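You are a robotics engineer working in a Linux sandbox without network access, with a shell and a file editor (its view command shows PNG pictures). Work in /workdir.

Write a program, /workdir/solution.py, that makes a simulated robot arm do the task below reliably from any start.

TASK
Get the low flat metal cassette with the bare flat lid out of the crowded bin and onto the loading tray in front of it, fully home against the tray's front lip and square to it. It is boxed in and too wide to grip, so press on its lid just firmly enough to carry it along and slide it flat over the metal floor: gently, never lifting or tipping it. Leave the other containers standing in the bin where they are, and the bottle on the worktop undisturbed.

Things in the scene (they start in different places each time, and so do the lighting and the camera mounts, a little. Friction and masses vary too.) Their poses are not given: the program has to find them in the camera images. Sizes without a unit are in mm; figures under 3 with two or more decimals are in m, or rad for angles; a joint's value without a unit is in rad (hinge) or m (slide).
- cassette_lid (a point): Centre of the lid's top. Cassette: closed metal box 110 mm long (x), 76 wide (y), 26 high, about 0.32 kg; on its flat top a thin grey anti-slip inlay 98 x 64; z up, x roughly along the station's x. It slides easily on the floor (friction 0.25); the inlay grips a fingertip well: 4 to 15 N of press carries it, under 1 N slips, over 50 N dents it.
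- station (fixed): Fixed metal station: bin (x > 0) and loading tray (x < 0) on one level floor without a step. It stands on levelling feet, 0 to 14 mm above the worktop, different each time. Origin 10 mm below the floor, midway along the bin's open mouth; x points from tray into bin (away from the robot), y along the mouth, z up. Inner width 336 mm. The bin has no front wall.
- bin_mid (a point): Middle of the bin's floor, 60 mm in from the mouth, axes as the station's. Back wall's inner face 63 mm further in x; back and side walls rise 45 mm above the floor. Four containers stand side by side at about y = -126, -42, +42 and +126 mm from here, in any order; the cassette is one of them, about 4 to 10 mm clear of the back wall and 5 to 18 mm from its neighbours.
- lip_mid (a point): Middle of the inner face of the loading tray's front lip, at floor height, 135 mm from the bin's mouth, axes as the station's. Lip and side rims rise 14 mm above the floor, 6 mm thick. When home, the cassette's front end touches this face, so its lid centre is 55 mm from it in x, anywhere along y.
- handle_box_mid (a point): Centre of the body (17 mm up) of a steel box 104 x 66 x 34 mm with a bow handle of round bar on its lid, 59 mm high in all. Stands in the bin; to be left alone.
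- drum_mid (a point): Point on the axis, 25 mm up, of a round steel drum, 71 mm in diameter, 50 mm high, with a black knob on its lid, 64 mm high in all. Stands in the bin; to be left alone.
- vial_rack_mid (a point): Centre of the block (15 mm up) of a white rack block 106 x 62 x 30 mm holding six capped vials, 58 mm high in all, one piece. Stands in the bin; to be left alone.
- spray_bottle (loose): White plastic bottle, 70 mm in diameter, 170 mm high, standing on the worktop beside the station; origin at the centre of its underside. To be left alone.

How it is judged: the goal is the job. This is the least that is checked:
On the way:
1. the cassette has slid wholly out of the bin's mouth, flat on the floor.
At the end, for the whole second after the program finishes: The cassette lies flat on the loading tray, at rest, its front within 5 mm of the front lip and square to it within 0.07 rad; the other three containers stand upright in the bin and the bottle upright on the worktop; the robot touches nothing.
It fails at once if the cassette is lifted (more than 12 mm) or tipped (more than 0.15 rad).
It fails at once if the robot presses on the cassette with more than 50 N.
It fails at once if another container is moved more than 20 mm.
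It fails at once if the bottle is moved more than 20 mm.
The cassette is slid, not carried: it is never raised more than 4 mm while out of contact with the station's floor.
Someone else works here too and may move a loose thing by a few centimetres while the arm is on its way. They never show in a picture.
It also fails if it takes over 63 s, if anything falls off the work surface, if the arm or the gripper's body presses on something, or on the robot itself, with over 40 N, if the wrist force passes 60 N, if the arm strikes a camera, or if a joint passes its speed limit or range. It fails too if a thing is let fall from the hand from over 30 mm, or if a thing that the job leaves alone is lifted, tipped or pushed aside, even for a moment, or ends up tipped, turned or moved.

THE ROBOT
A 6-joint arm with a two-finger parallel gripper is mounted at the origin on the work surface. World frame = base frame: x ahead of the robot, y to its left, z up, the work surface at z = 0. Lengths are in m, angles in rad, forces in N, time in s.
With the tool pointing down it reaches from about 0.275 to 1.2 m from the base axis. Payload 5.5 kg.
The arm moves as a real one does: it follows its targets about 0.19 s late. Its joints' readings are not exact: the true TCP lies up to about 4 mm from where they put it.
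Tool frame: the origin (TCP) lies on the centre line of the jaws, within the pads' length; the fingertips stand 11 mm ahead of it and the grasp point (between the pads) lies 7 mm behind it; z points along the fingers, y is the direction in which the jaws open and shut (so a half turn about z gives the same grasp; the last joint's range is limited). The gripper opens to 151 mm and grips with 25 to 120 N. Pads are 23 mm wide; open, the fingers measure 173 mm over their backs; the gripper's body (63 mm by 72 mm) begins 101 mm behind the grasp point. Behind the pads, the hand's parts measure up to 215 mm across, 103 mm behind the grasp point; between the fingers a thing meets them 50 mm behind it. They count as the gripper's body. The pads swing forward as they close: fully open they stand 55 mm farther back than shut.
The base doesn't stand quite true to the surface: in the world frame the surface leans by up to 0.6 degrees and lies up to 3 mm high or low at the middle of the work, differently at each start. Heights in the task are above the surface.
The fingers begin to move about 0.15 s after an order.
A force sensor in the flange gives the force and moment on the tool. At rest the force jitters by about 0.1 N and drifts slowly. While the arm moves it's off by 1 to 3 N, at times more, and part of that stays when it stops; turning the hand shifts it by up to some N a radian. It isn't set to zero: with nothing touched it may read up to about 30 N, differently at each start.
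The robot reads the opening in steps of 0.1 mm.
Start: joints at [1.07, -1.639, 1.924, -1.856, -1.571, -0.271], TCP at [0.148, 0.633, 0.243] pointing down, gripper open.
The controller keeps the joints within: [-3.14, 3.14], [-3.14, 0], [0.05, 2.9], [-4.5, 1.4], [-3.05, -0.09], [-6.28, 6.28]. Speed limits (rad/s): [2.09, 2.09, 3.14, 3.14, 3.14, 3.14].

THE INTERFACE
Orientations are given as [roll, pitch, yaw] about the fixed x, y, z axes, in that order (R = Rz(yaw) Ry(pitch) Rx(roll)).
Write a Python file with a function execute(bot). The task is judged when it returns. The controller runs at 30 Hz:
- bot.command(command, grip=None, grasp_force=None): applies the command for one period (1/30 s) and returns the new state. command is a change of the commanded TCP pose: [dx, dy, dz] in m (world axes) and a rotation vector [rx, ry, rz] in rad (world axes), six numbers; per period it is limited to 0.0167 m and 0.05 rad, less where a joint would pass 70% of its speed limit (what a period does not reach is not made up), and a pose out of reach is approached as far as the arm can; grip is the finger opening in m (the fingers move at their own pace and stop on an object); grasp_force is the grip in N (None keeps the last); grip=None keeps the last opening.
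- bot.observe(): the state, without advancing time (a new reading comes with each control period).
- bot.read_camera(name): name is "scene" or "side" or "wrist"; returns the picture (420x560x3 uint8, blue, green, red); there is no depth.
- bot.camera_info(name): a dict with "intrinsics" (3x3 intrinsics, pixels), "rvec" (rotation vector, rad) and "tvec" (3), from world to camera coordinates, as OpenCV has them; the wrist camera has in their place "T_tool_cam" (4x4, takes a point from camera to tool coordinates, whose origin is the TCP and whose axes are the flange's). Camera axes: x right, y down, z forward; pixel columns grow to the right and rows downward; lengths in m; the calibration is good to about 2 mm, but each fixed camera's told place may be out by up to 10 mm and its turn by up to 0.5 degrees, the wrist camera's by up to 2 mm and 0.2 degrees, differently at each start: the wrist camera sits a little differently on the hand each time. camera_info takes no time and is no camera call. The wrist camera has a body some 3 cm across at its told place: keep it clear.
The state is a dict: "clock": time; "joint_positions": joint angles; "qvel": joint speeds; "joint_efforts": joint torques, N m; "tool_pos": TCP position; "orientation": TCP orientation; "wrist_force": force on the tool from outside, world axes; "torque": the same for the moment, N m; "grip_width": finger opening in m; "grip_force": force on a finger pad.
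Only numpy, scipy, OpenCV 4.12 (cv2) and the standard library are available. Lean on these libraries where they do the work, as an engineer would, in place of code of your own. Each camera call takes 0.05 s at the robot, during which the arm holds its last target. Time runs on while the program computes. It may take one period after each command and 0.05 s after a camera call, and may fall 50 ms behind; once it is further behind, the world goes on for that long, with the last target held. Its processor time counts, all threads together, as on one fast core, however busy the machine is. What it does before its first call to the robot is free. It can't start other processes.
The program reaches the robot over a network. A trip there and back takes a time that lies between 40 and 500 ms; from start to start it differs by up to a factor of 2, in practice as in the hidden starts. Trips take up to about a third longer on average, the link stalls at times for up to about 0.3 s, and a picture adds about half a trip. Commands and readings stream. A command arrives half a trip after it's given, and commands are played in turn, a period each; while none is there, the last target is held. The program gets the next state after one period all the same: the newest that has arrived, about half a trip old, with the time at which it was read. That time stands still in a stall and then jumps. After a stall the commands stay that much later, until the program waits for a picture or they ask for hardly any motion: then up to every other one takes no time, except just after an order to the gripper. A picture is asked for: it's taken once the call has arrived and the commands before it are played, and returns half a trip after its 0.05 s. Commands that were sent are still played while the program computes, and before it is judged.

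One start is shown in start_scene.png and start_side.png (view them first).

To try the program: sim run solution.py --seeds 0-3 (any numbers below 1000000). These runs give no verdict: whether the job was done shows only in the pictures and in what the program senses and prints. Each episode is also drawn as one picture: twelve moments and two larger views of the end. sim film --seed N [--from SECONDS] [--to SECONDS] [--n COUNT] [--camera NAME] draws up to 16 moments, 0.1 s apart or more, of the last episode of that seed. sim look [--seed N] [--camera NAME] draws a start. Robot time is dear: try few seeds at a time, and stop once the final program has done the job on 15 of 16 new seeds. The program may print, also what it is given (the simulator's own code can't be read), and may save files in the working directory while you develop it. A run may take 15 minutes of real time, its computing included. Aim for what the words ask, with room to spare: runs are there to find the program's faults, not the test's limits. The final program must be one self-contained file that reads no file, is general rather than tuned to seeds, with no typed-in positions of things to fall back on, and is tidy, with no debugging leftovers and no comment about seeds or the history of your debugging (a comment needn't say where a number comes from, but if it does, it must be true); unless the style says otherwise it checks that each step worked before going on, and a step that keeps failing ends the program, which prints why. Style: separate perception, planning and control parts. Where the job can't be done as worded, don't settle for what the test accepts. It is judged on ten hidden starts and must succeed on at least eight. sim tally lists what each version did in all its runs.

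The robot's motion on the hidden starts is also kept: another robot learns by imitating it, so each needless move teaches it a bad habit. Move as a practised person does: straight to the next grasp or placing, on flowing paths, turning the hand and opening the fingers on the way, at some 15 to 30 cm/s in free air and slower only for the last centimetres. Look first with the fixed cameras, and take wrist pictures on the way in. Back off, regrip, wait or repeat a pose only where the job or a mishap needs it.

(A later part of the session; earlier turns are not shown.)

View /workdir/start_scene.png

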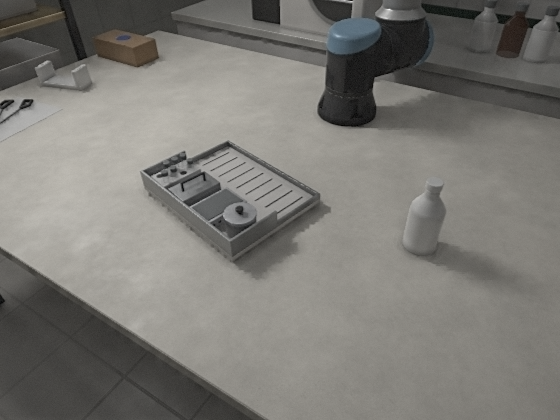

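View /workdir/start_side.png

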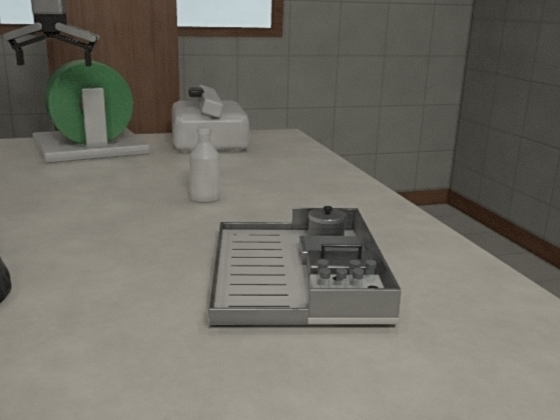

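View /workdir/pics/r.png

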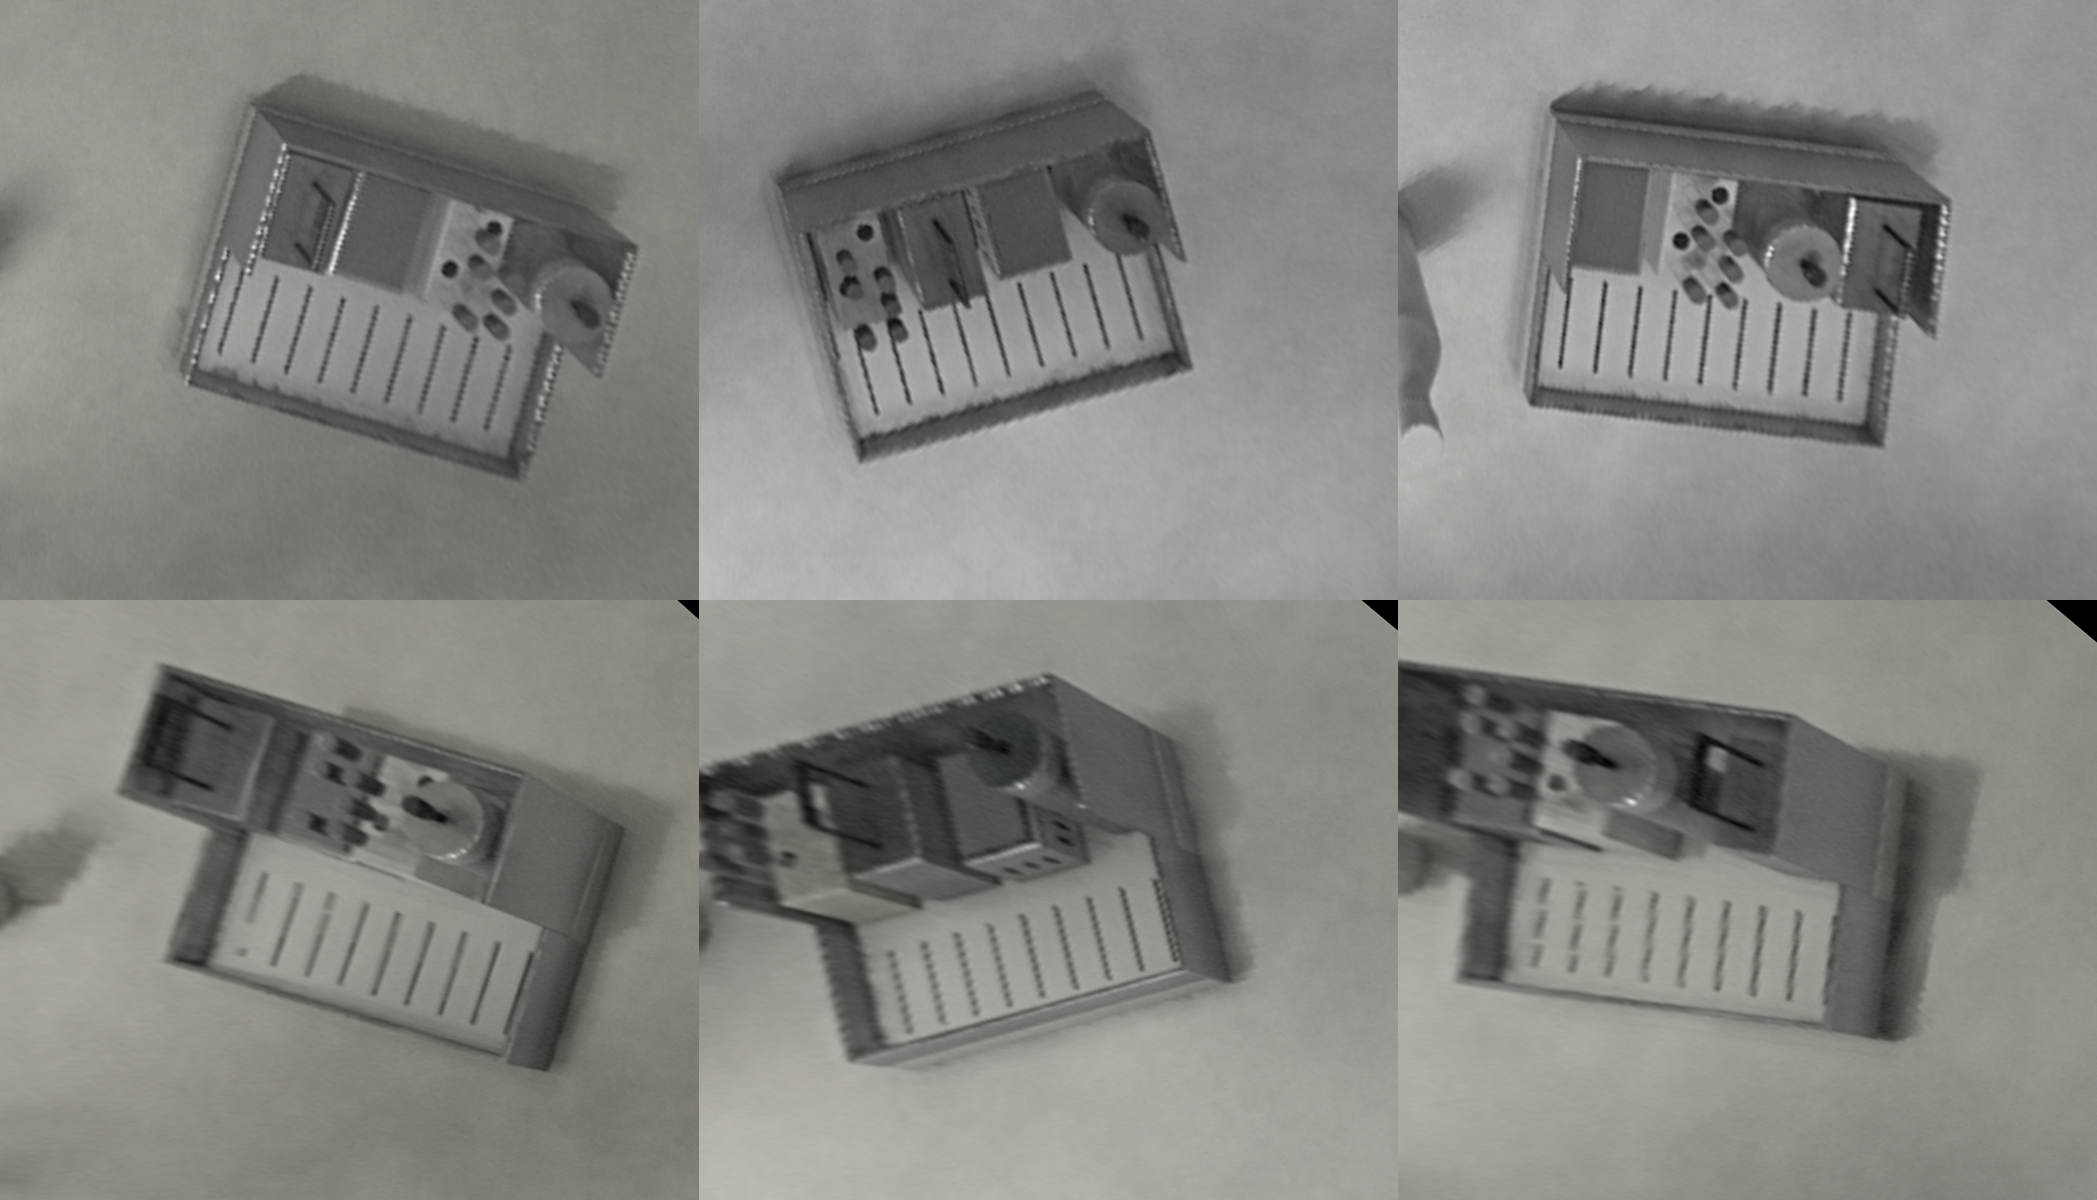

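```bash
cd /workdir; cat > coarse.py <<'E'
import numpy as np, cv2
def coarse(im,i,z=0.017,res=0.002,x0=0.15,y0=-0.5,n=(425,500)):
    R=cv2.Rodrigues(i['rvec'])[0];K=i['intrinsics']
    A=np.array([[res,0,x0],[0,res,y0],[0,0,z],[0,0,1]])
    H=K@np.c_[R,i['tvec']]@A
    g=np.log(cv2.cvtColor(im,cv2.COLOR_BGR2GRAY).astype(np.float32)+5)
    r=cv2.warpPerspective(g,H,n,flags=cv2.INTER_LINEAR|cv2.WARP_INVERSE_MAP,borderMode=cv2.BORDER_REPLICATE)
    b=np.minimum(cv2.morphologyEx(r,cv2.MORPH_BLACKHAT,np.ones((7,1),np.uint8)),0.3)
    best=(-1,)
    for yaw in np.arange(-0.6,0.61,0.03):
        u,v=np.meshgrid(np.arange(-75,76)*res,np.arange(-90,91)*res)
        c,s=np.cos(yaw),np.sin(yaw);x=c*u+s*v;y=-s*u+c*v
        d=(y+0.0175)%0.035-0.0175
        t=np.exp(-(d/0.003)**2)*(abs(x)<0.045)*(abs(y)<0.15)
        m=(abs(x)<0.055)&(abs(y)<0.155)
        t=((t-t[m].mean())*m).astype(np.float32)
        sc=cv2.matchTemplate(b,t,cv2.TM_CCORR)
        _,mx,_,loc=cv2.minMaxLoc(sc)
        if mx>best[0]: best=(mx,x0+(loc[0]+75)*res,y0+(loc[1]+90)*res,yaw)
    return best
if __name__=='__main__':
    import pickle,time
    for s in range(12):
        d=pickle.load(open(f'data/fix{s}.pkl','rb'));t=time.time()
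        print(s,np.round(coarse(d['scene'],d['scene_info']),3),np.round(coarse(d['side'],d['side_info']),3),time.time()-t)
E
python3 coarse.py
```

```text
0 [ 1.98386e+02  5.00000e-01 -1.40000e-02 -2.70000e-01] [ 1.54685e+02  4.98000e-01 -3.60000e-02 -3.00000e-01] 0.11221504211425781
1 [1.63995e+02 5.16000e-01 5.20000e-02 2.70000e-01] [1.33691e+02 4.84000e-01 5.00000e-02 2.40000e-01] 0.10497760772705078
2 [ 1.95408e+02  4.80000e-01 -4.00000e-03 -2.40000e-01] [41.627  0.48  -0.062 -0.24 ] 0.10505223274230957
3 [ 2.13394e+02  4.78000e-01 -3.80000e-02  6.00000e-02] [ 1.19182e+02  4.76000e-01 -4.80000e-02  6.00000e-02] 0.10638141632080078
4 [ 1.23502e+02  5.02000e-01  3.80000e-02 -2.40000e-01] [ 1.3462e+02  5.2400e-01  3.0000e-02 -2.7000e-01] 0.10494780540466309
5 [ 2.1919e+02  5.1000e-01  4.4000e-02 -1.2000e-01] [ 8.386e+01  5.000e-01 -8.000e-03 -1.200e-01] 0.1043548583984375
6 [ 2.05004e+02  5.00000e-01 -2.20000e-02 -6.00000e-02] [ 1.75131e+02  5.02000e-01  0.00000e+00 -9.00000e-02] 0.1038053035736084
7 [ 2.19531e+02  4.88000e-01  6.80000e-02 -1.50000e-01] [ 8.5975e+01  4.8600e-01  1.8000e-02 -1.8000e-01] 0.10545992851257324
8 [1.84645e+02 5.00000e-01 5.60000e-02 1.80000e-01] [1.42544e+02 4.86000e-01 3.60000e-02 1.50000e-01] 0.10724353790283203
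9 [ 2.06355e+02  5.08000e-01 -3.80000e-02  1.80000e-01] [ 1.71584e+02  5.06000e-01 -4.20000e-02  1.50000e-01] 0.11076664924621582
10 [ 1.93269e+02  5.14000e-01 -2.20000e-02 -2.10000e-01] [ 7.4422e+01  5.0800e-01 -6.2000e-02 -2.4000e-01] 0.11008405685424805
11 [ 1.96538e+02  4.76000e-01  1.20000e-02 -2.70000e-01] [ 1.31723e+02  4.80000e-01  3.40000e-02 -2.70000e-01] 0.1096341609954834
```

```bash
cd /workdir; cat coarse.py | sed '/^if __name__/,$d' > probe1.py; cat >> probe1.py <<'E'
import pickle,time
from scipy.spatial.transform import Rotation as Rot
def execute(bot):
    im=bot.read_camera('scene');info=bot.camera_info('scene')
    _,x,y,yaw=coarse(im,info)
    slot=0.042 if y<0 else (0.126 if yaw<0 else -0.042)
    Rz=Rot.from_euler('z',yaw); O=np.array([x,y,0])+Rz.apply([0.068,0,0])
    s=bot.observe(); cur={'p':s['tool_pos'].copy(),'yaw':s['orientation'][2]}
    log=[];pics=[]
    def step(p,yw,grip=None):
        s=bot.command(list(p-cur['p'])+[0,0,yw-cur['yaw']],grip=grip);cur['p']=p.copy();cur['yaw']=yw
        log.append((p.copy(),yw,s));return s
    def go(p,yw,T,grip=None):
        p0,y0=cur['p'].copy(),cur['yaw'];n=int(T*30)
        for k in range(1,n+1):
            u=k/n;u=u*u*(3-2*u);step(p0+(p-p0)*u,y0+(yw-y0)*u,grip)
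    def hold(n):
        for _ in range(n): s=step(cur['p'],cur['yaw'])
        return s
    def pic():
        b=bot.observe();im=bot.read_camera('wrist');a=bot.observe();pics.append((im,a));print(b['clock'],a['clock'])
    go(O+Rz.apply([-0.03,slot/2,0.24]),yaw,3.2,0.0);hold(10);pic()
    go(O+Rz.apply([-0.0,slot,0.16]),yaw,1);hold(10);pic()
    go(O+Rz.apply([0.05,slot,0.09]),yaw,1);hold(10);pic()
    go(O+Rz.apply([0.05,slot,0.068]),yaw,.6);hold(15)
    f0=np.mean([l[2]['wrist_force'] for l in log[-5:]],0)
    for k in range(200):
        s=step(cur['p']-[0,0,0.0002],yaw)
        if s['wrist_force'][2]-f0[2]>2: break
    hold(25);pic()
    for d in (0.0005,0.0005,-0.0005,-0.0005):
        step(cur['p']+[0,0,d],yaw);hold(20)
    go(cur['p']+Rz.apply([-0.06,0,0]),yaw,2);hold(20);pic()
    go(cur['p']+[0,0,0.05],yaw,1);hold(20);pic()
    pickle.dump(dict(log=log,pics=pics,info=bot.camera_info('wrist'),O=O,yaw=yaw,f0=f0),open(f'/workdir/data/p1_{int(slot*1000)}.pkl','wb'))
E
sim run probe1.py --seeds 0-1
```

```text
seed 0: ran (22.15 s, 0.07 s of it while the program computed)
  peaks (forces smoothed over 0.04 s; joint_speed as a share of its limit): {'wrist_N': 39.98, 'joint_speed': 0.37}
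  printed:
    3.7917 4.0667
    5.4 5.6833
    7.0167 7.3
    12.8083 13.1083
    18.5583 18.8333
    20.5 20.7917
seed 1: ran (22.65 s, 0.07 s of it while the program computed)
  peaks (forces smoothed over 0.04 s; joint_speed as a share of its limit): {'wrist_N': 32.08, 'joint_speed': 0.34}
  printed:
    3.8083 4.1167
    5.475 5.8
    7.1167 7.4333
    13.1583 13.4917
    18.95 19.2917
    20.9417 21.2667
seed 0 drawn, picture: /workdir/pics/film_16_0.png
seed 1 drawn, picture: /workdir/pics/film_16_1.png
2 run
```

```bash
cd /workdir; python3 - <<'E'
import pickle,cv2,numpy as np
np.set_printoptions(precision=2,suppress=True,linewidth=200)
rows=[]
for n in (42,-42):
    d=pickle.load(open(f'data/p1_{n}.pkl','rb'))
    ims=[p[0] for p in d['pics']]
    rows+= [np.hstack(ims[:3]),np.hstack(ims[3:])]
    if n==42:
      for p,yw,s in d['log'][::3]:
        print(round(s['clock'],2),p*1000,(s['tool_pos']-p)*1000,s['wrist_force']-d['f0'],s['torque'],round(s['grip_width']*1000,1),round(s['grip_force'],1))
cv2.imwrite('pics/w.png',np.vstack(rows))
E
```

View /workdir/pics/w.png

View /workdir/pics/film_16_0.png

```text
0.27 [148.2  632.73 243.  ] [-0.13  0.21  0.01] [-5.77  9.79 -0.49] [ 0.23 -0.28 -0.09] 150.8 0.0
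0.39 [150.07 629.71 242.99] [-1.99  3.21  0.02] [-5.66 10.   -0.46] [ 0.22 -0.29 -0.1 ] 150.8 0.0
0.47 [154.05 623.27 242.95] [-5.96  9.63  0.05] [-5.7   9.84 -0.88] [ 0.24 -0.28 -0.09] 150.8 0.0
0.6 [160.01 613.65 242.91] [-11.28  18.26   0.13] [-6.22 10.27 -0.81] [ 0.29 -0.24 -0.09] 146.3 0.0
0.68 [167.8  601.07 242.85] [-17.52  28.32   0.14] [-7.25 11.15 -0.75] [ 0.36 -0.2  -0.09] 136.6 0.0
0.78 [177.27 585.76 242.78] [-23.48  38.01   0.19] [-7.32 11.72 -0.33] [ 0.39 -0.2  -0.09] 121.6 0.0
0.88 [188.28 567.98 242.69] [-29.78  48.25   0.25] [-5.6  10.06 -0.79] [ 0.16 -0.34 -0.09] 104.9 0.0
1.0 [200.68 547.93 242.6 ] [-35.2   57.06   0.33] [-5.96 11.2  -1.6 ] [ 0.36 -0.21 -0.1 ] 80.6 0.0
1.09 [214.34 525.87 242.5 ] [-41.65  67.65   0.37] [-5.82 10.95 -0.73] [ 0.34 -0.24 -0.1 ] 65.9 0.0
1.2 [229.1  502.01 242.38] [-45.69  74.5    0.52] [-4.24 11.54 -1.4 ] [ 0.3  -0.25 -0.11] 48.5 0.0
1.29 [244.83 476.61 242.26] [-50.82  83.04   0.61] [-6.06  9.6  -0.74] [ 0.28 -0.25 -0.09] 33.8 0.0
1.39 [261.37 449.88 242.14] [-54.45  89.2    0.69] [-4.78 11.16 -1.39] [ 0.28 -0.29 -0.12] 17.8 0.0
1.48 [278.59 422.06 242.01] [-59.98  98.37   0.76] [-4.49 10.25 -0.73] [ 0.24 -0.27 -0.09] 4.5 0.0
1.59 [296.33 393.39 241.87] [-60.1   98.89   0.79] [-4.11 10.75 -0.07] [ 0.23 -0.3  -0.1 ] 0.0 0.0
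1.69 [314.47 364.09 241.73] [-62.13 102.47   0.85] [-3.43  8.82 -1.46] [ 0.2 -0.3 -0.1] -0.0 0.0
1.8 [332.84 334.41 241.59] [-62.22 102.89   0.84] [-3.22  9.05 -1.03] [ 0.15 -0.33 -0.1 ] -0.0 0.0
1.88 [351.3  304.57 241.45] [-66.16 109.43   0.84] [-1.72  8.23 -1.03] [ 0.16 -0.33 -0.1 ] 0.0 0.0
2.0 [369.72 274.81 241.31] [-63.72 105.72   0.78] [-2.03  7.96 -0.61] [ 0.12 -0.33 -0.1 ] 0.0 0.0
2.09 [387.95 245.36 241.17] [-65.24 108.38   0.8 ] [-1.33  7.91 -1.18] [ 0.1  -0.34 -0.11] 0.0 0.0
2.17 [405.84 216.45 241.04] [-67.88 112.69   0.73] [-2.32  7.27 -0.7 ] [ 0.08 -0.36 -0.1 ] 0.0 0.0
2.29 [423.25 188.33 240.91] [-63.88 106.32   0.63] [-0.29  7.17 -0.34] [ 0.05 -0.36 -0.09] 0.0 0.0
2.4 [440.04 161.21 240.78] [-60.94 101.57   0.58] [-0.22  6.11 -1.6 ] [ 0.02 -0.37 -0.1 ] 0.0 0.0
2.49 [456.05 135.33 240.66] [-60.5  100.83   0.55] [-1.17  5.11 -1.64] [-0.02 -0.37 -0.1 ] 0.0 0.0
2.59 [471.15 110.94 240.54] [-58.05  96.79   0.49] [-0.97  4.73 -0.81] [-0.03 -0.37 -0.09] 0.0 0.0
2.69 [485.19  88.25 240.43] [-55.1   91.85   0.5 ] [-0.41  4.13 -0.9 ] [-0.06 -0.37 -0.09] 0.0 0.0
2.8 [498.03  67.51 240.34] [-50.3   83.87   0.5 ] [ 1.48  3.26 -2.01] [-0.08 -0.38 -0.11] 0.0 0.0
2.9 [509.52  48.94 240.25] [-46.38  77.25   0.48] [ 1.36  2.28 -0.29] [-0.09 -0.39 -0.1 ] 0.0 0.0
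2.99 [519.52  32.78 240.17] [-43.12  71.71   0.47] [ 0.35  1.4  -0.72] [-0.12 -0.37 -0.08] 0.0 0.0
3.08 [527.89  19.27 240.11] [-40.23  66.77   0.45] [ 0.63  3.18 -0.06] [-0.14 -0.38 -0.1 ] 0.0 0.0
3.19 [534.47   8.63 240.06] [-32.51  53.91   0.37] [ 0.65  0.88 -0.39] [-0.16 -0.38 -0.09] 0.0 0.0
3.3 [539.13   1.11 240.02] [-25.57  42.36   0.31] [ 0.62  0.89 -1.5 ] [-0.17 -0.36 -0.07] 0.0 0.0
3.4 [541.72  -3.08 240.  ] [-19.05  31.54   0.23] [-0.2   0.63 -0.18] [-0.18 -0.36 -0.08] 0.0 0.0
3.49 [542.22  -3.9  240.  ] [-12.69  21.03   0.15] [ 0.29  1.36 -1.08] [-0.19 -0.35 -0.08] 0.0 0.0
3.6 [542.22  -3.9  240.  ] [-6.53 10.86  0.09] [-0.05  0.04 -1.75] [-0.24 -0.36 -0.09] 0.0 0.0
3.68 [542.22  -3.9  240.  ] [-3.37  5.6   0.06] [ 0.64  0.58 -0.57] [-0.21 -0.37 -0.09] 0.0 0.0
3.79 [542.22  -3.9  240.  ] [-1.24  2.02 -0.  ] [ 0.51  0.01 -0.52] [-0.18 -0.35 -0.09] 0.0 0.0
4.17 [543.19  -3.55 237.76] [-0.99 -0.32  2.25] [-0.12  1.27 -0.44] [-0.11 -0.3  -0.08] 0.0 0.0
4.27 [545.81  -2.62 231.68] [-3.57 -1.26  8.37] [ 0.05  1.16 -0.55] [-0.11 -0.31 -0.08] 0.0 0.0
4.37 [549.68  -1.25 222.72] [-7.25 -2.55 16.94] [-0.44  0.93 -0.82] [-0.14 -0.26 -0.09] 0.0 0.0
4.44 [554.37   0.41 211.84] [-11.29  -4.07  26.52] [ 0.24  0.37 -0.18] [-0.16 -0.27 -0.1 ] 0.0 0.0
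4.57 [559.48   2.22 200.  ] [-13.89  -5.05  32.7 ] [ 0.42  0.43 -0.29] [-0.15 -0.27 -0.09] 0.0 0.0
4.67 [564.59   4.03 188.16] [-15.67  -5.71  36.96] [-0.05 -0.09 -0.83] [-0.13 -0.28 -0.09] 0.0 0.0
4.78 [569.28   5.7  177.28] [-15.78  -5.76  37.19] [-0.37 -0.51  0.12] [-0.15 -0.27 -0.09] -0.0 0.0
4.88 [573.15   7.07 168.32] [-14.86  -5.47  35.05] [ 0.15  0.17 -0.66] [-0.12 -0.3  -0.09] 0.0 0.0
4.97 [575.77   8.   162.24] [-13.03  -4.78  30.63] [0.35 0.25 0.  ] [-0.13 -0.3  -0.09] 0.0 0.0
5.08 [576.74   8.34 160.  ] [-9.03 -3.33 21.22] [ 0.32 -0.46 -1.21] [-0.14 -0.33 -0.1 ] -0.0 0.0
5.17 [576.74   8.34 160.  ] [-5.5  -2.   12.74] [-0.38 -1.06 -0.93] [-0.12 -0.34 -0.08] 0.0 0.0
5.27 [576.74   8.34 160.  ] [-2.69 -0.94  5.97] [ 1.04 -0.2  -0.82] [-0.1  -0.36 -0.09] 0.0 0.0
5.37 [576.74   8.34 160.  ] [-1.16 -0.35  2.3 ] [ 0.49  0.76 -0.41] [-0.1  -0.3  -0.09] 0.0 0.0
5.74 [577.35   8.17 159.11] [-0.66  0.15  0.93] [ 0.59  0.28 -0.44] [-0.15 -0.31 -0.09] -0.0 0.0
5.86 [580.31   7.35 154.81] [-3.6   0.97  5.2 ] [ 0.36  0.54 -0.49] [-0.12 -0.32 -0.09] 0.0 0.0
5.95 [585.19   6.   147.72] [-8.32  2.29 12.14] [ 0.49  0.14 -0.34] [-0.13 -0.28 -0.09] 0.0 0.0
6.06 [591.42   4.28 138.67] [-13.28   3.68  19.54] [ 0.14  0.91 -0.1 ] [-0.1  -0.26 -0.08] -0.0 0.0
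6.16 [598.43   2.34 128.49] [-17.6    4.89  25.81] [-0.38  1.02  0.11] [-0.1  -0.26 -0.1 ] -0.0 0.0
6.22 [605.62   0.35 118.04] [-22.08   6.12  32.45] [-0.73 -0.46 -0.31] [-0.12 -0.24 -0.07] 0.0 0.0
6.35 [612.43  -1.54 108.15] [-22.13   6.14  32.57] [-0.05  0.51  0.59] [-0.12 -0.29 -0.09] 0.0 0.0
6.45 [618.28  -3.16  99.65] [-21.52   5.95  31.62] [-0.08  1.02 -0.46] [-0.12 -0.3  -0.09] 0.0 0.0
6.53 [622.59  -4.35  93.4 ] [-20.13   5.57  29.59] [-0.47 -0.32 -0.39] [-0.13 -0.31 -0.09] 0.0 0.0
6.64 [624.77  -4.95  90.23] [-15.17   4.18  22.24] [ 0.58  0.43 -0.43] [-0.11 -0.33 -0.1 ] 0.0 0.0
6.76 [624.93  -5.    90.  ] [-8.77  2.4  12.76] [-0.28  0.42 -0.53] [-0.13 -0.33 -0.08] 0.0 0.0
6.83 [624.93  -5.    90.  ] [-5.38  1.47  7.76] [ 0.55  0.35 -1.01] [-0.13 -0.36 -0.09] -0.0 0.0
6.94 [624.93  -5.    90.  ] [-2.22  0.57  3.02] [ 0.34  0.47 -0.64] [-0.14 -0.35 -0.09] 0.0 0.0
7.33 [624.93  -5.    89.8 ] [-0.05  0.01  0.27] [ 0.54  0.86 -0.43] [-0.13 -0.3  -0.09] 0.0 0.0
7.42 [624.93  -5.    87.22] [-0.01 -0.01  2.82] [ 0.2   0.75 -0.94] [-0.11 -0.3  -0.11] -0.0 0.0
7.53 [624.93  -5.    82.61] [-0.   -0.02  7.33] [ 0.49  0.85 -0.47] [-0.11 -0.32 -0.09] 0.0 0.0
7.61 [624.93  -5.    77.17] [ 0.06 -0.03 12.24] [ 0.53  0.92 -0.4 ] [-0.11 -0.31 -0.11] 0.0 0.0
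7.72 [624.93  -5.    72.15] [ 0.1  -0.04 14.69] [ 0.1   0.89 -0.71] [-0.13 -0.33 -0.09] 0.0 0.0
7.83 [624.93  -5.    68.75] [ 0.1  -0.03 13.82] [0.33 0.73 0.31] [-0.13 -0.32 -0.1 ] 0.0 0.0
7.93 [624.93  -5.    68.  ] [ 0.03 -0.02  9.91] [ 0.74  1.27 -0.67] [-0.12 -0.31 -0.11] -0.0 0.0
8.03 [624.93  -5.    68.  ] [ 0.01 -0.01  5.68] [ 0.42  0.34 -0.59] [-0.12 -0.32 -0.1 ] 0.0 0.0
8.12 [624.93  -5.    68.  ] [-0.06 -0.    2.9 ] [ 0.23  0.76 -0.54] [-0.12 -0.31 -0.09] 0.0 0.0
8.22 [624.93  -5.    68.  ] [-0.09  0.01  1.  ] [0.1  0.33 0.02] [-0.12 -0.29 -0.09] 0.0 0.0
8.33 [624.93  -5.    68.  ] [-0.06  0.02  0.33] [ 0.16 -0.32  0.11] [-0.13 -0.29 -0.1 ] 0.0 0.0
8.43 [624.93  -5.    67.8 ] [-0.02 -0.02  0.34] [ 0.08  0.17 -0.02] [-0.14 -0.28 -0.09] 0.0 0.0
8.53 [624.93  -5.    67.2 ] [ 0.01 -0.04  0.88] [-0.21  0.27  0.14] [-0.14 -0.31 -0.1 ] -0.0 0.0
8.62 [624.93  -5.    66.6 ] [-0.   -0.02  1.43] [ 0.19  0.07 -0.02] [-0.12 -0.31 -0.09] 0.0 0.0
8.73 [624.93  -5.    66.  ] [ 0.02 -0.01  1.77] [0.53 0.42 0.25] [-0.13 -0.3  -0.09] 0.0 0.0
8.82 [624.93  -5.    65.4 ] [ 0.   -0.02  1.95] [ 0.1   0.54 -0.31] [-0.12 -0.29 -0.09] -0.0 0.0
8.93 [624.93  -5.    64.8 ] [ 0.   -0.02  2.01] [0.17 0.43 0.26] [-0.12 -0.32 -0.09] 0.0 0.0
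9.02 [624.93  -5.    64.2 ] [ 0.01 -0.01  2.09] [-0.1   0.24 -0.02] [-0.13 -0.29 -0.08] -0.0 0.0
9.12 [624.93  -5.    63.6 ] [-0.01 -0.    2.04] [-0.1   0.35  0.13] [-0.13 -0.29 -0.1 ] 0.0 0.0
9.22 [624.93  -5.    63.  ] [-0.   -0.01  2.04] [-0.18 -0.07 -0.25] [-0.13 -0.29 -0.09] -0.0 0.0
9.32 [624.93  -5.    62.4 ] [-0.01 -0.01  2.05] [0.26 0.58 0.03] [-0.12 -0.31 -0.1 ] 0.0 0.0
9.43 [624.93  -5.    61.8 ] [-0.   -0.02  2.04] [ 0.16  0.41 -0.21] [-0.13 -0.3  -0.09] -0.0 0.0
9.53 [624.93  -5.    61.2 ] [-0.02 -0.01  2.04] [ 0.72  0.27 -0.71] [-0.13 -0.33 -0.09] 0.0 0.0
9.63 [624.93  -5.    60.6 ] [-0.   -0.01  2.02] [ 0.42  0.36 -0.52] [-0.14 -0.29 -0.08] -0.0 0.0
9.71 [624.93  -5.    60.  ] [-0.01 -0.01  2.26] [ 0.27 -0.04 -0.66] [-0.15 -0.29 -0.09] 0.0 0.0
9.82 [624.93  -5.    59.4 ] [-0.01 -0.01  2.29] [ 0.58  0.05 -0.38] [-0.14 -0.3  -0.1 ] 0.0 0.0
9.93 [624.93  -5.    58.8 ] [-0.01  0.    2.28] [ 0.81 -0.04  0.09] [-0.14 -0.32 -0.1 ] 0.0 0.0
10.03 [624.93  -5.    58.2 ] [ 0.  -0.   2.3] [-0.07  0.16 -0.77] [-0.14 -0.29 -0.1 ] 0.0 0.0
10.12 [624.93  -5.    57.6 ] [ 0.01 -0.01  2.36] [0.8  0.39 0.02] [-0.13 -0.31 -0.1 ] 0.0 0.0
10.21 [624.93  -5.    57.  ] [-0.   -0.02  2.38] [ 0.35  0.51 -0.43] [-0.12 -0.31 -0.1 ] 0.0 0.0
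10.33 [624.93  -5.    56.4 ] [ 0.   -0.01  2.26] [ 0.71  0.33 -0.36] [-0.13 -0.31 -0.1 ] 0.0 0.0
10.42 [624.93  -5.    55.8 ] [-0.   -0.03  2.36] [0.26 0.4  0.16] [-0.12 -0.31 -0.09] 0.0 0.0
10.53 [624.93  -5.    55.2 ] [ 0.   -0.01  2.3 ] [ 0.24  0.61 -0.37] [-0.12 -0.3  -0.1 ] 0.0 0.0
10.62 [624.93  -5.    54.6 ] [ 0.01 -0.02  2.31] [0.36 0.56 0.08] [-0.13 -0.31 -0.09] -0.0 0.0
10.7 [624.93  -5.    54.  ] [ 0.   -0.01  2.45] [ 0.96  0.58 -0.  ] [-0.13 -0.31 -0.09] -0.0 0.0
10.82 [624.93  -5.    53.4 ] [-0.   -0.02  2.3 ] [0.22 0.19 0.07] [-0.12 -0.31 -0.1 ] 0.0 0.0
10.93 [624.93  -5.    52.8 ] [-0.   -0.    2.29] [ 0.14  0.65 -0.5 ] [-0.12 -0.29 -0.1 ] -0.0 0.0
11.03 [624.93  -5.    52.2 ] [-0.01 -0.01  2.25] [ 0.36  0.44 -0.46] [-0.11 -0.3  -0.1 ] -0.0 0.0
11.13 [624.93  -5.    51.6 ] [0.   0.01 2.27] [ 0.23 -0.1  -0.72] [-0.12 -0.29 -0.08] 0.0 0.0
11.22 [624.93  -5.    51.  ] [-0.01 -0.01  2.3 ] [ 0.28  0.38 -0.66] [-0.13 -0.29 -0.09] 0.0 0.0
11.32 [624.93  -5.    50.4 ] [-0.01 -0.01  2.3 ] [-0.54  0.3  -0.98] [-0.14 -0.27 -0.08] 0.0 0.0
11.43 [624.93  -5.    49.8 ] [ 0.01 -0.01  2.27] [ 0.12  0.92 -0.87] [-0.12 -0.31 -0.09] 0.0 0.0
11.53 [624.93  -5.    49.2 ] [ 0.   -0.01  2.3 ] [ 0.05  0.49 -0.79] [-0.12 -0.29 -0.08] 0.0 0.0
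11.63 [624.93  -5.    48.6 ] [0.   0.   2.26] [-0.14  0.43  0.1 ] [-0.12 -0.3  -0.09] -0.0 0.0
11.72 [624.93  -5.    48.  ] [ 0.01 -0.01  2.37] [ 0.43  0.54 -0.44] [-0.11 -0.31 -0.1 ] -0.0 0.0
11.83 [624.93  -5.    47.4 ] [-0.   -0.01  2.24] [ 0.51  0.46 -0.77] [-0.13 -0.3  -0.09] 0.0 0.0
11.93 [624.93  -5.    46.8 ] [-0.01 -0.02  2.29] [ 0.69  0.41 -0.31] [-0.11 -0.34 -0.1 ] 0.0 0.0
12.02 [624.93  -5.    46.4 ] [0.08 0.   2.3 ] [-3.52  1.55 10.28] [ 0.43  1.46 -0.1 ] 0.0 5.6
12.12 [624.93  -5.    46.4 ] [ 0.5  -0.11  2.22] [-6.12  2.3  19.96] [ 0.73  2.54 -0.11] 0.0 10.2
12.22 [624.93  -5.    46.4 ] [ 0.92 -0.25  2.1 ] [-9.39  3.71 28.74] [ 1.    3.55 -0.13] 0.0 14.7
12.33 [624.93  -5.    46.4 ] [ 1.29 -0.32  2.05] [-10.83   4.27  35.04] [ 1.14  4.22 -0.16] 0.0 17.5
12.43 [624.93  -5.    46.4 ] [ 1.43 -0.38  2.02] [-11.55   4.31  35.94] [ 1.18  4.43 -0.15] 0.0 18.4
12.53 [624.93  -5.    46.4 ] [ 1.5  -0.38  2.02] [-11.75   4.12  36.84] [ 1.19  4.49 -0.14] 0.0 18.7
12.6 [624.93  -5.    46.4 ] [ 1.54 -0.39  2.02] [-11.28   4.06  37.35] [ 1.2   4.51 -0.14] 0.0 18.8
12.72 [624.93  -5.    46.4 ] [ 1.54 -0.38  2.02] [-11.97   4.5   37.53] [ 1.21  4.55 -0.16] 0.0 18.9
12.81 [624.93  -5.    46.4 ] [ 1.53 -0.41  2.02] [-11.5    4.81  37.57] [ 1.22  4.58 -0.14] 0.0 18.9
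13.2 [624.93  -5.    46.9 ] [ 1.53 -0.41  1.51] [-11.75   4.33  37.72] [ 1.21  4.59 -0.15] 0.0 19.0
13.3 [624.93  -5.    46.9 ] [ 1.54 -0.39  1.53] [-11.58   3.87  36.27] [ 1.18  4.45 -0.14] 0.0 18.6
13.41 [624.93  -5.    46.9 ] [ 1.52 -0.38  1.59] [-7.12  2.81 28.12] [ 0.78  2.59 -0.14] 0.0 14.3
13.5 [624.93  -5.    46.9 ] [ 1.5  -0.41  1.62] [-5.44  2.79 25.57] [ 0.65  1.96 -0.12] 0.0 13.0
13.6 [624.93  -5.    46.9 ] [ 1.48 -0.38  1.6 ] [-5.1   2.58 24.66] [ 0.61  1.69 -0.12] 0.0 12.5
13.71 [624.93  -5.    46.9 ] [ 1.46 -0.38  1.59] [-4.56  2.53 24.39] [ 0.59  1.61 -0.12] 0.0 12.3
13.81 [624.93  -5.    46.9 ] [ 1.47 -0.38  1.6 ] [-4.94  2.71 24.14] [ 0.59  1.59 -0.12] 0.0 12.2
13.89 [624.93  -5.    47.4 ] [ 1.49 -0.39  1.11] [-4.4   2.78 23.77] [ 0.58  1.57 -0.13] 0.0 12.2
14.0 [624.93  -5.    47.4 ] [ 1.49 -0.38  1.11] [-4.3   2.73 23.96] [ 0.57  1.57 -0.12] 0.0 12.2
14.11 [624.93  -5.    47.4 ] [ 1.45 -0.38  1.17] [-0.36  1.8  15.99] [ 0.19 -0.14 -0.1 ] 0.0 8.1
14.2 [624.93  -5.    47.4 ] [ 1.43 -0.39  1.21] [ 1.66  1.41 12.77] [ 0.04 -0.85 -0.1 ] 0.0 6.6
14.31 [624.93  -5.    47.4 ] [ 1.44 -0.38  1.22] [ 2.29  1.04 11.66] [-0.01 -1.17 -0.1 ] 0.0 6.0
14.4 [624.93  -5.    47.4 ] [ 1.42 -0.38  1.21] [ 2.63  1.05 11.04] [-0.05 -1.23 -0.11] 0.0 5.8
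14.5 [624.93  -5.    47.4 ] [ 1.44 -0.4   1.24] [ 2.43  1.27 11.1 ] [-0.04 -1.29 -0.1 ] 0.0 5.7
14.58 [624.93  -5.    46.9 ] [ 1.43 -0.36  1.73] [ 2.67  1.38 10.81] [-0.05 -1.29 -0.1 ] 0.0 5.7
14.71 [624.93  -5.    46.9 ] [ 1.43 -0.37  1.72] [ 2.56  1.02 11.31] [-0.03 -1.25 -0.12] 0.0 5.8
14.79 [624.93  -5.    46.9 ] [ 1.47 -0.39  1.68] [-1.04  1.74 17.95] [ 0.29  0.12 -0.1 ] 0.0 9.2
14.88 [624.93  -5.    46.9 ] [ 1.48 -0.39  1.64] [-3.33  2.23 21.67] [ 0.47  1.01 -0.13] 0.0 11.1
14.97 [624.93  -5.    46.9 ] [ 1.46 -0.41  1.6 ] [-3.96  2.48 23.15] [ 0.54  1.36 -0.12] 0.0 11.8
15.11 [624.93  -5.    46.9 ] [ 1.48 -0.39  1.61] [-4.15  2.6  23.45] [ 0.56  1.51 -0.11] 0.0 12.1
15.21 [624.93  -5.    46.9 ] [ 1.47 -0.39  1.6 ] [-4.61  2.43 23.76] [ 0.59  1.54 -0.11] 0.0 12.2
15.3 [624.93  -5.    46.4 ] [ 1.48 -0.39  2.1 ] [-4.34  2.46 23.95] [ 0.57  1.56 -0.13] 0.0 12.2
15.39 [624.93  -5.    46.4 ] [ 1.47 -0.37  2.1 ] [-4.64  2.48 24.02] [ 0.59  1.58 -0.12] 0.0 12.2
15.51 [624.93  -5.    46.4 ] [ 1.53 -0.39  2.07] [-9.18  3.31 32.37] [ 0.98  3.37 -0.13] 0.0 16.4
15.57 [624.93  -5.    46.4 ] [ 1.5  -0.39  2.03] [-10.72   3.61  35.57] [ 1.12  3.99 -0.13] 0.0 17.7
15.7 [624.93  -5.    46.4 ] [ 1.53 -0.4   2.02] [-11.86   3.97  37.08] [ 1.19  4.43 -0.13] 0.0 18.6
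15.78 [624.93  -5.    46.4 ] [ 1.52 -0.4   1.99] [-11.61   4.05  37.29] [ 1.19  4.52 -0.14] 0.0 18.8
15.88 [624.93  -5.    46.4 ] [ 1.53 -0.39  2.02] [-11.82   3.89  37.31] [ 1.21  4.57 -0.14] 0.0 18.9
15.99 [624.51  -4.88  46.4 ] [ 1.94 -0.51  2.02] [-12.25   3.99  37.67] [ 1.22  4.59 -0.15] 0.0 19.0
16.1 [623.31  -4.55  46.4 ] [ 3.14 -0.84  2.02] [-11.64   4.19  37.91] [ 1.21  4.59 -0.14] 0.0 19.0
16.2 [621.41  -4.02  46.4 ] [ 5.02 -1.36  2.03] [-10.44   3.6   35.64] [ 1.09  3.98 -0.14] 0.0 18.0
16.3 [618.91  -3.33  46.4 ] [ 7.38 -2.04  2.04] [-2.28  1.63 26.24] [ 0.37  0.78 -0.13] 0.0 13.4
16.4 [615.89  -2.5   46.4 ] [ 9.99 -2.79  2.09] [ 5.95 -1.07 16.04] [-0.64 -2.76 -0.08] 0.0 8.2
16.5 [612.44  -1.54  46.4 ] [11.91 -3.43  2.06] [ 7.21 -0.94 16.09] [-0.82 -2.76 -0.06] 0.0 8.5
16.6 [608.64  -0.49  46.4 ] [13.57 -3.89  2.08] [ 6.64 -1.25 16.94] [-0.83 -2.71 -0.06] 0.0 8.6
16.69 [604.57   0.64  46.4 ] [15.49 -4.41  2.1 ] [ 5.99 -0.89 16.28] [-0.84 -2.74 -0.07] 0.0 8.6
16.77 [600.34   1.81  46.4 ] [17.32 -4.92  2.08] [ 6.92 -1.41 16.41] [-0.85 -2.74 -0.07] 0.0 8.6
16.9 [596.01   3.01  46.4 ] [17.42 -4.96  2.12] [ 7.97 -1.59 16.87] [-0.85 -2.77 -0.06] 0.0 8.7
17.0 [591.69   4.2   46.4 ] [17.92 -5.08  2.11] [ 7.04 -1.9  17.09] [-0.85 -2.78 -0.08] 0.0 8.7
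17.11 [587.46   5.37  46.4 ] [17.73 -5.03  2.1 ] [ 6.88 -1.17 18.  ] [-0.85 -2.77 -0.08] 0.0 8.8
17.21 [583.39   6.5   46.4 ] [17.6  -4.99  2.12] [ 7.04 -1.32 16.59] [-0.84 -2.77 -0.06] 0.0 8.8
17.29 [579.59   7.55  46.4 ] [17.86 -5.05  2.13] [ 6.97 -1.88 16.94] [-0.85 -2.8  -0.08] 0.0 8.9
17.39 [576.14   8.51  46.4 ] [17.06 -4.85  2.13] [ 7.5  -2.12 17.31] [-0.86 -2.79 -0.05] 0.0 9.0
17.5 [573.12   9.34  46.4 ] [15.6  -4.43  2.12] [ 6.69 -2.02 16.89] [-0.88 -2.79 -0.07] 0.0 9.0
17.6 [570.61  10.04  46.4 ] [14.2  -4.05  2.12] [ 6.58 -1.27 16.27] [-0.84 -2.79 -0.06] 0.0 9.1
17.7 [568.72  10.56  46.4 ] [12.49 -3.57  2.16] [ 6.51 -0.92 17.63] [-0.84 -2.81 -0.08] 0.0 9.1
17.8 [567.52  10.89  46.4 ] [10.44 -3.    2.16] [ 6.98 -0.79 18.22] [-0.85 -2.82 -0.06] 0.0 9.2
17.89 [567.1   11.01  46.4 ] [ 8.28 -2.41  2.15] [ 7.53 -0.6  17.5 ] [-0.86 -2.85 -0.07] 0.0 9.3
18.0 [567.1   11.01  46.4 ] [ 5.84 -1.74  2.16] [ 7.18 -1.01 18.57] [-0.85 -2.84 -0.07] 0.0 9.3
18.09 [567.1   11.01  46.4 ] [ 4.35 -1.31  2.17] [ 6.92 -1.47 18.71] [-0.85 -2.86 -0.08] 0.0 9.3
18.2 [567.1   11.01  46.4 ] [ 3.33 -1.03  2.16] [ 7.04 -1.56 17.5 ] [-0.88 -2.86 -0.05] 0.0 9.3
18.3 [567.1   11.01  46.4 ] [ 2.96 -0.93  2.17] [ 7.76 -1.84 17.96] [-0.87 -2.88 -0.07] 0.0 9.3
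18.38 [567.1   11.01  46.4 ] [ 2.83 -0.91  2.16] [ 7.03 -1.63 17.96] [-0.87 -2.89 -0.07] 0.0 9.3
18.49 [567.1   11.01  46.4 ] [ 2.75 -0.89  2.15] [ 7.37 -1.91 18.04] [-0.88 -2.89 -0.07] 0.0 9.3
18.87 [567.1   11.01  46.56] [ 2.72 -0.88  1.98] [ 7.69 -1.99 17.94] [-0.89 -2.95 -0.07] 0.0 9.2
18.98 [567.1   11.01  48.83] [ 2.73 -0.88 -0.26] [ 7.15 -2.17 17.72] [-0.88 -2.95 -0.07] 0.0 9.2
19.07 [567.1   11.01  53.3 ] [ 2.71 -0.87 -4.72] [ 7.07 -1.93 17.09] [-0.87 -2.82 -0.06] 0.0 8.9
19.18 [567.1   11.01  59.36] [  1.99  -0.67 -10.61] [ 4.14 -0.24  7.51] [-0.59 -1.75 -0.08] 0.0 4.1
19.25 [567.1   11.01  66.43] [  0.63  -0.24 -17.27] [ 0.04  0.91 -1.32] [-0.1  -0.24 -0.09] 0.0 0.0
19.35 [567.1   11.01  73.9 ] [ -0.07  -0.   -21.84] [-0.06 -0.01 -2.27] [-0.15 -0.28 -0.09] 0.0 0.0
19.48 [567.1   11.01  81.16] [ -0.07   0.   -22.54] [ 0.13  0.64 -1.36] [-0.12 -0.31 -0.09] 0.0 0.0
19.57 [567.1   11.01  87.63] [  0.01  -0.02 -22.51] [ 1.06  0.79 -0.64] [-0.12 -0.33 -0.1 ] -0.0 0.0
19.68 [567.1   11.01  92.7 ] [  0.02  -0.02 -20.77] [-0.17  0.56 -1.29] [-0.12 -0.28 -0.08] 0.0 0.0
19.77 [567.1   11.01  95.76] [  0.07  -0.03 -17.49] [ 0.47  0.4  -0.79] [-0.12 -0.29 -0.1 ] 0.0 0.0
19.88 [567.1   11.01  96.4 ] [  0.1   -0.05 -11.16] [-0.57  0.29 -1.29] [-0.13 -0.3  -0.08] 0.0 0.0
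19.97 [567.1   11.01  96.4 ] [ 0.12 -0.05 -6.34] [ 0.36  0.17 -0.14] [-0.12 -0.3  -0.1 ] 0.0 0.0
20.07 [567.1   11.01  96.4 ] [ 0.15 -0.04 -2.71] [ 0.91  0.88 -0.81] [-0.11 -0.31 -0.09] 0.0 0.0
20.17 [567.1   11.01  96.4 ] [ 0.11 -0.03 -1.  ] [ 0.36  0.62 -0.5 ] [-0.12 -0.31 -0.07] 0.0 0.0
20.27 [567.1   11.01  96.4 ] [ 0.09 -0.04 -0.3 ] [ 0.39  0.13 -1.18] [-0.14 -0.31 -0.1 ] 0.0 0.0
20.36 [567.1   11.01  96.4 ] [ 0.02 -0.03 -0.14] [ 0.23  0.56 -1.09] [-0.13 -0.31 -0.08] 0.0 0.0
20.46 [567.1   11.01  96.4 ] [-0.   -0.   -0.04] [ 0.58  0.25 -1.11] [-0.13 -0.31 -0.09] 0.0 0.0
```

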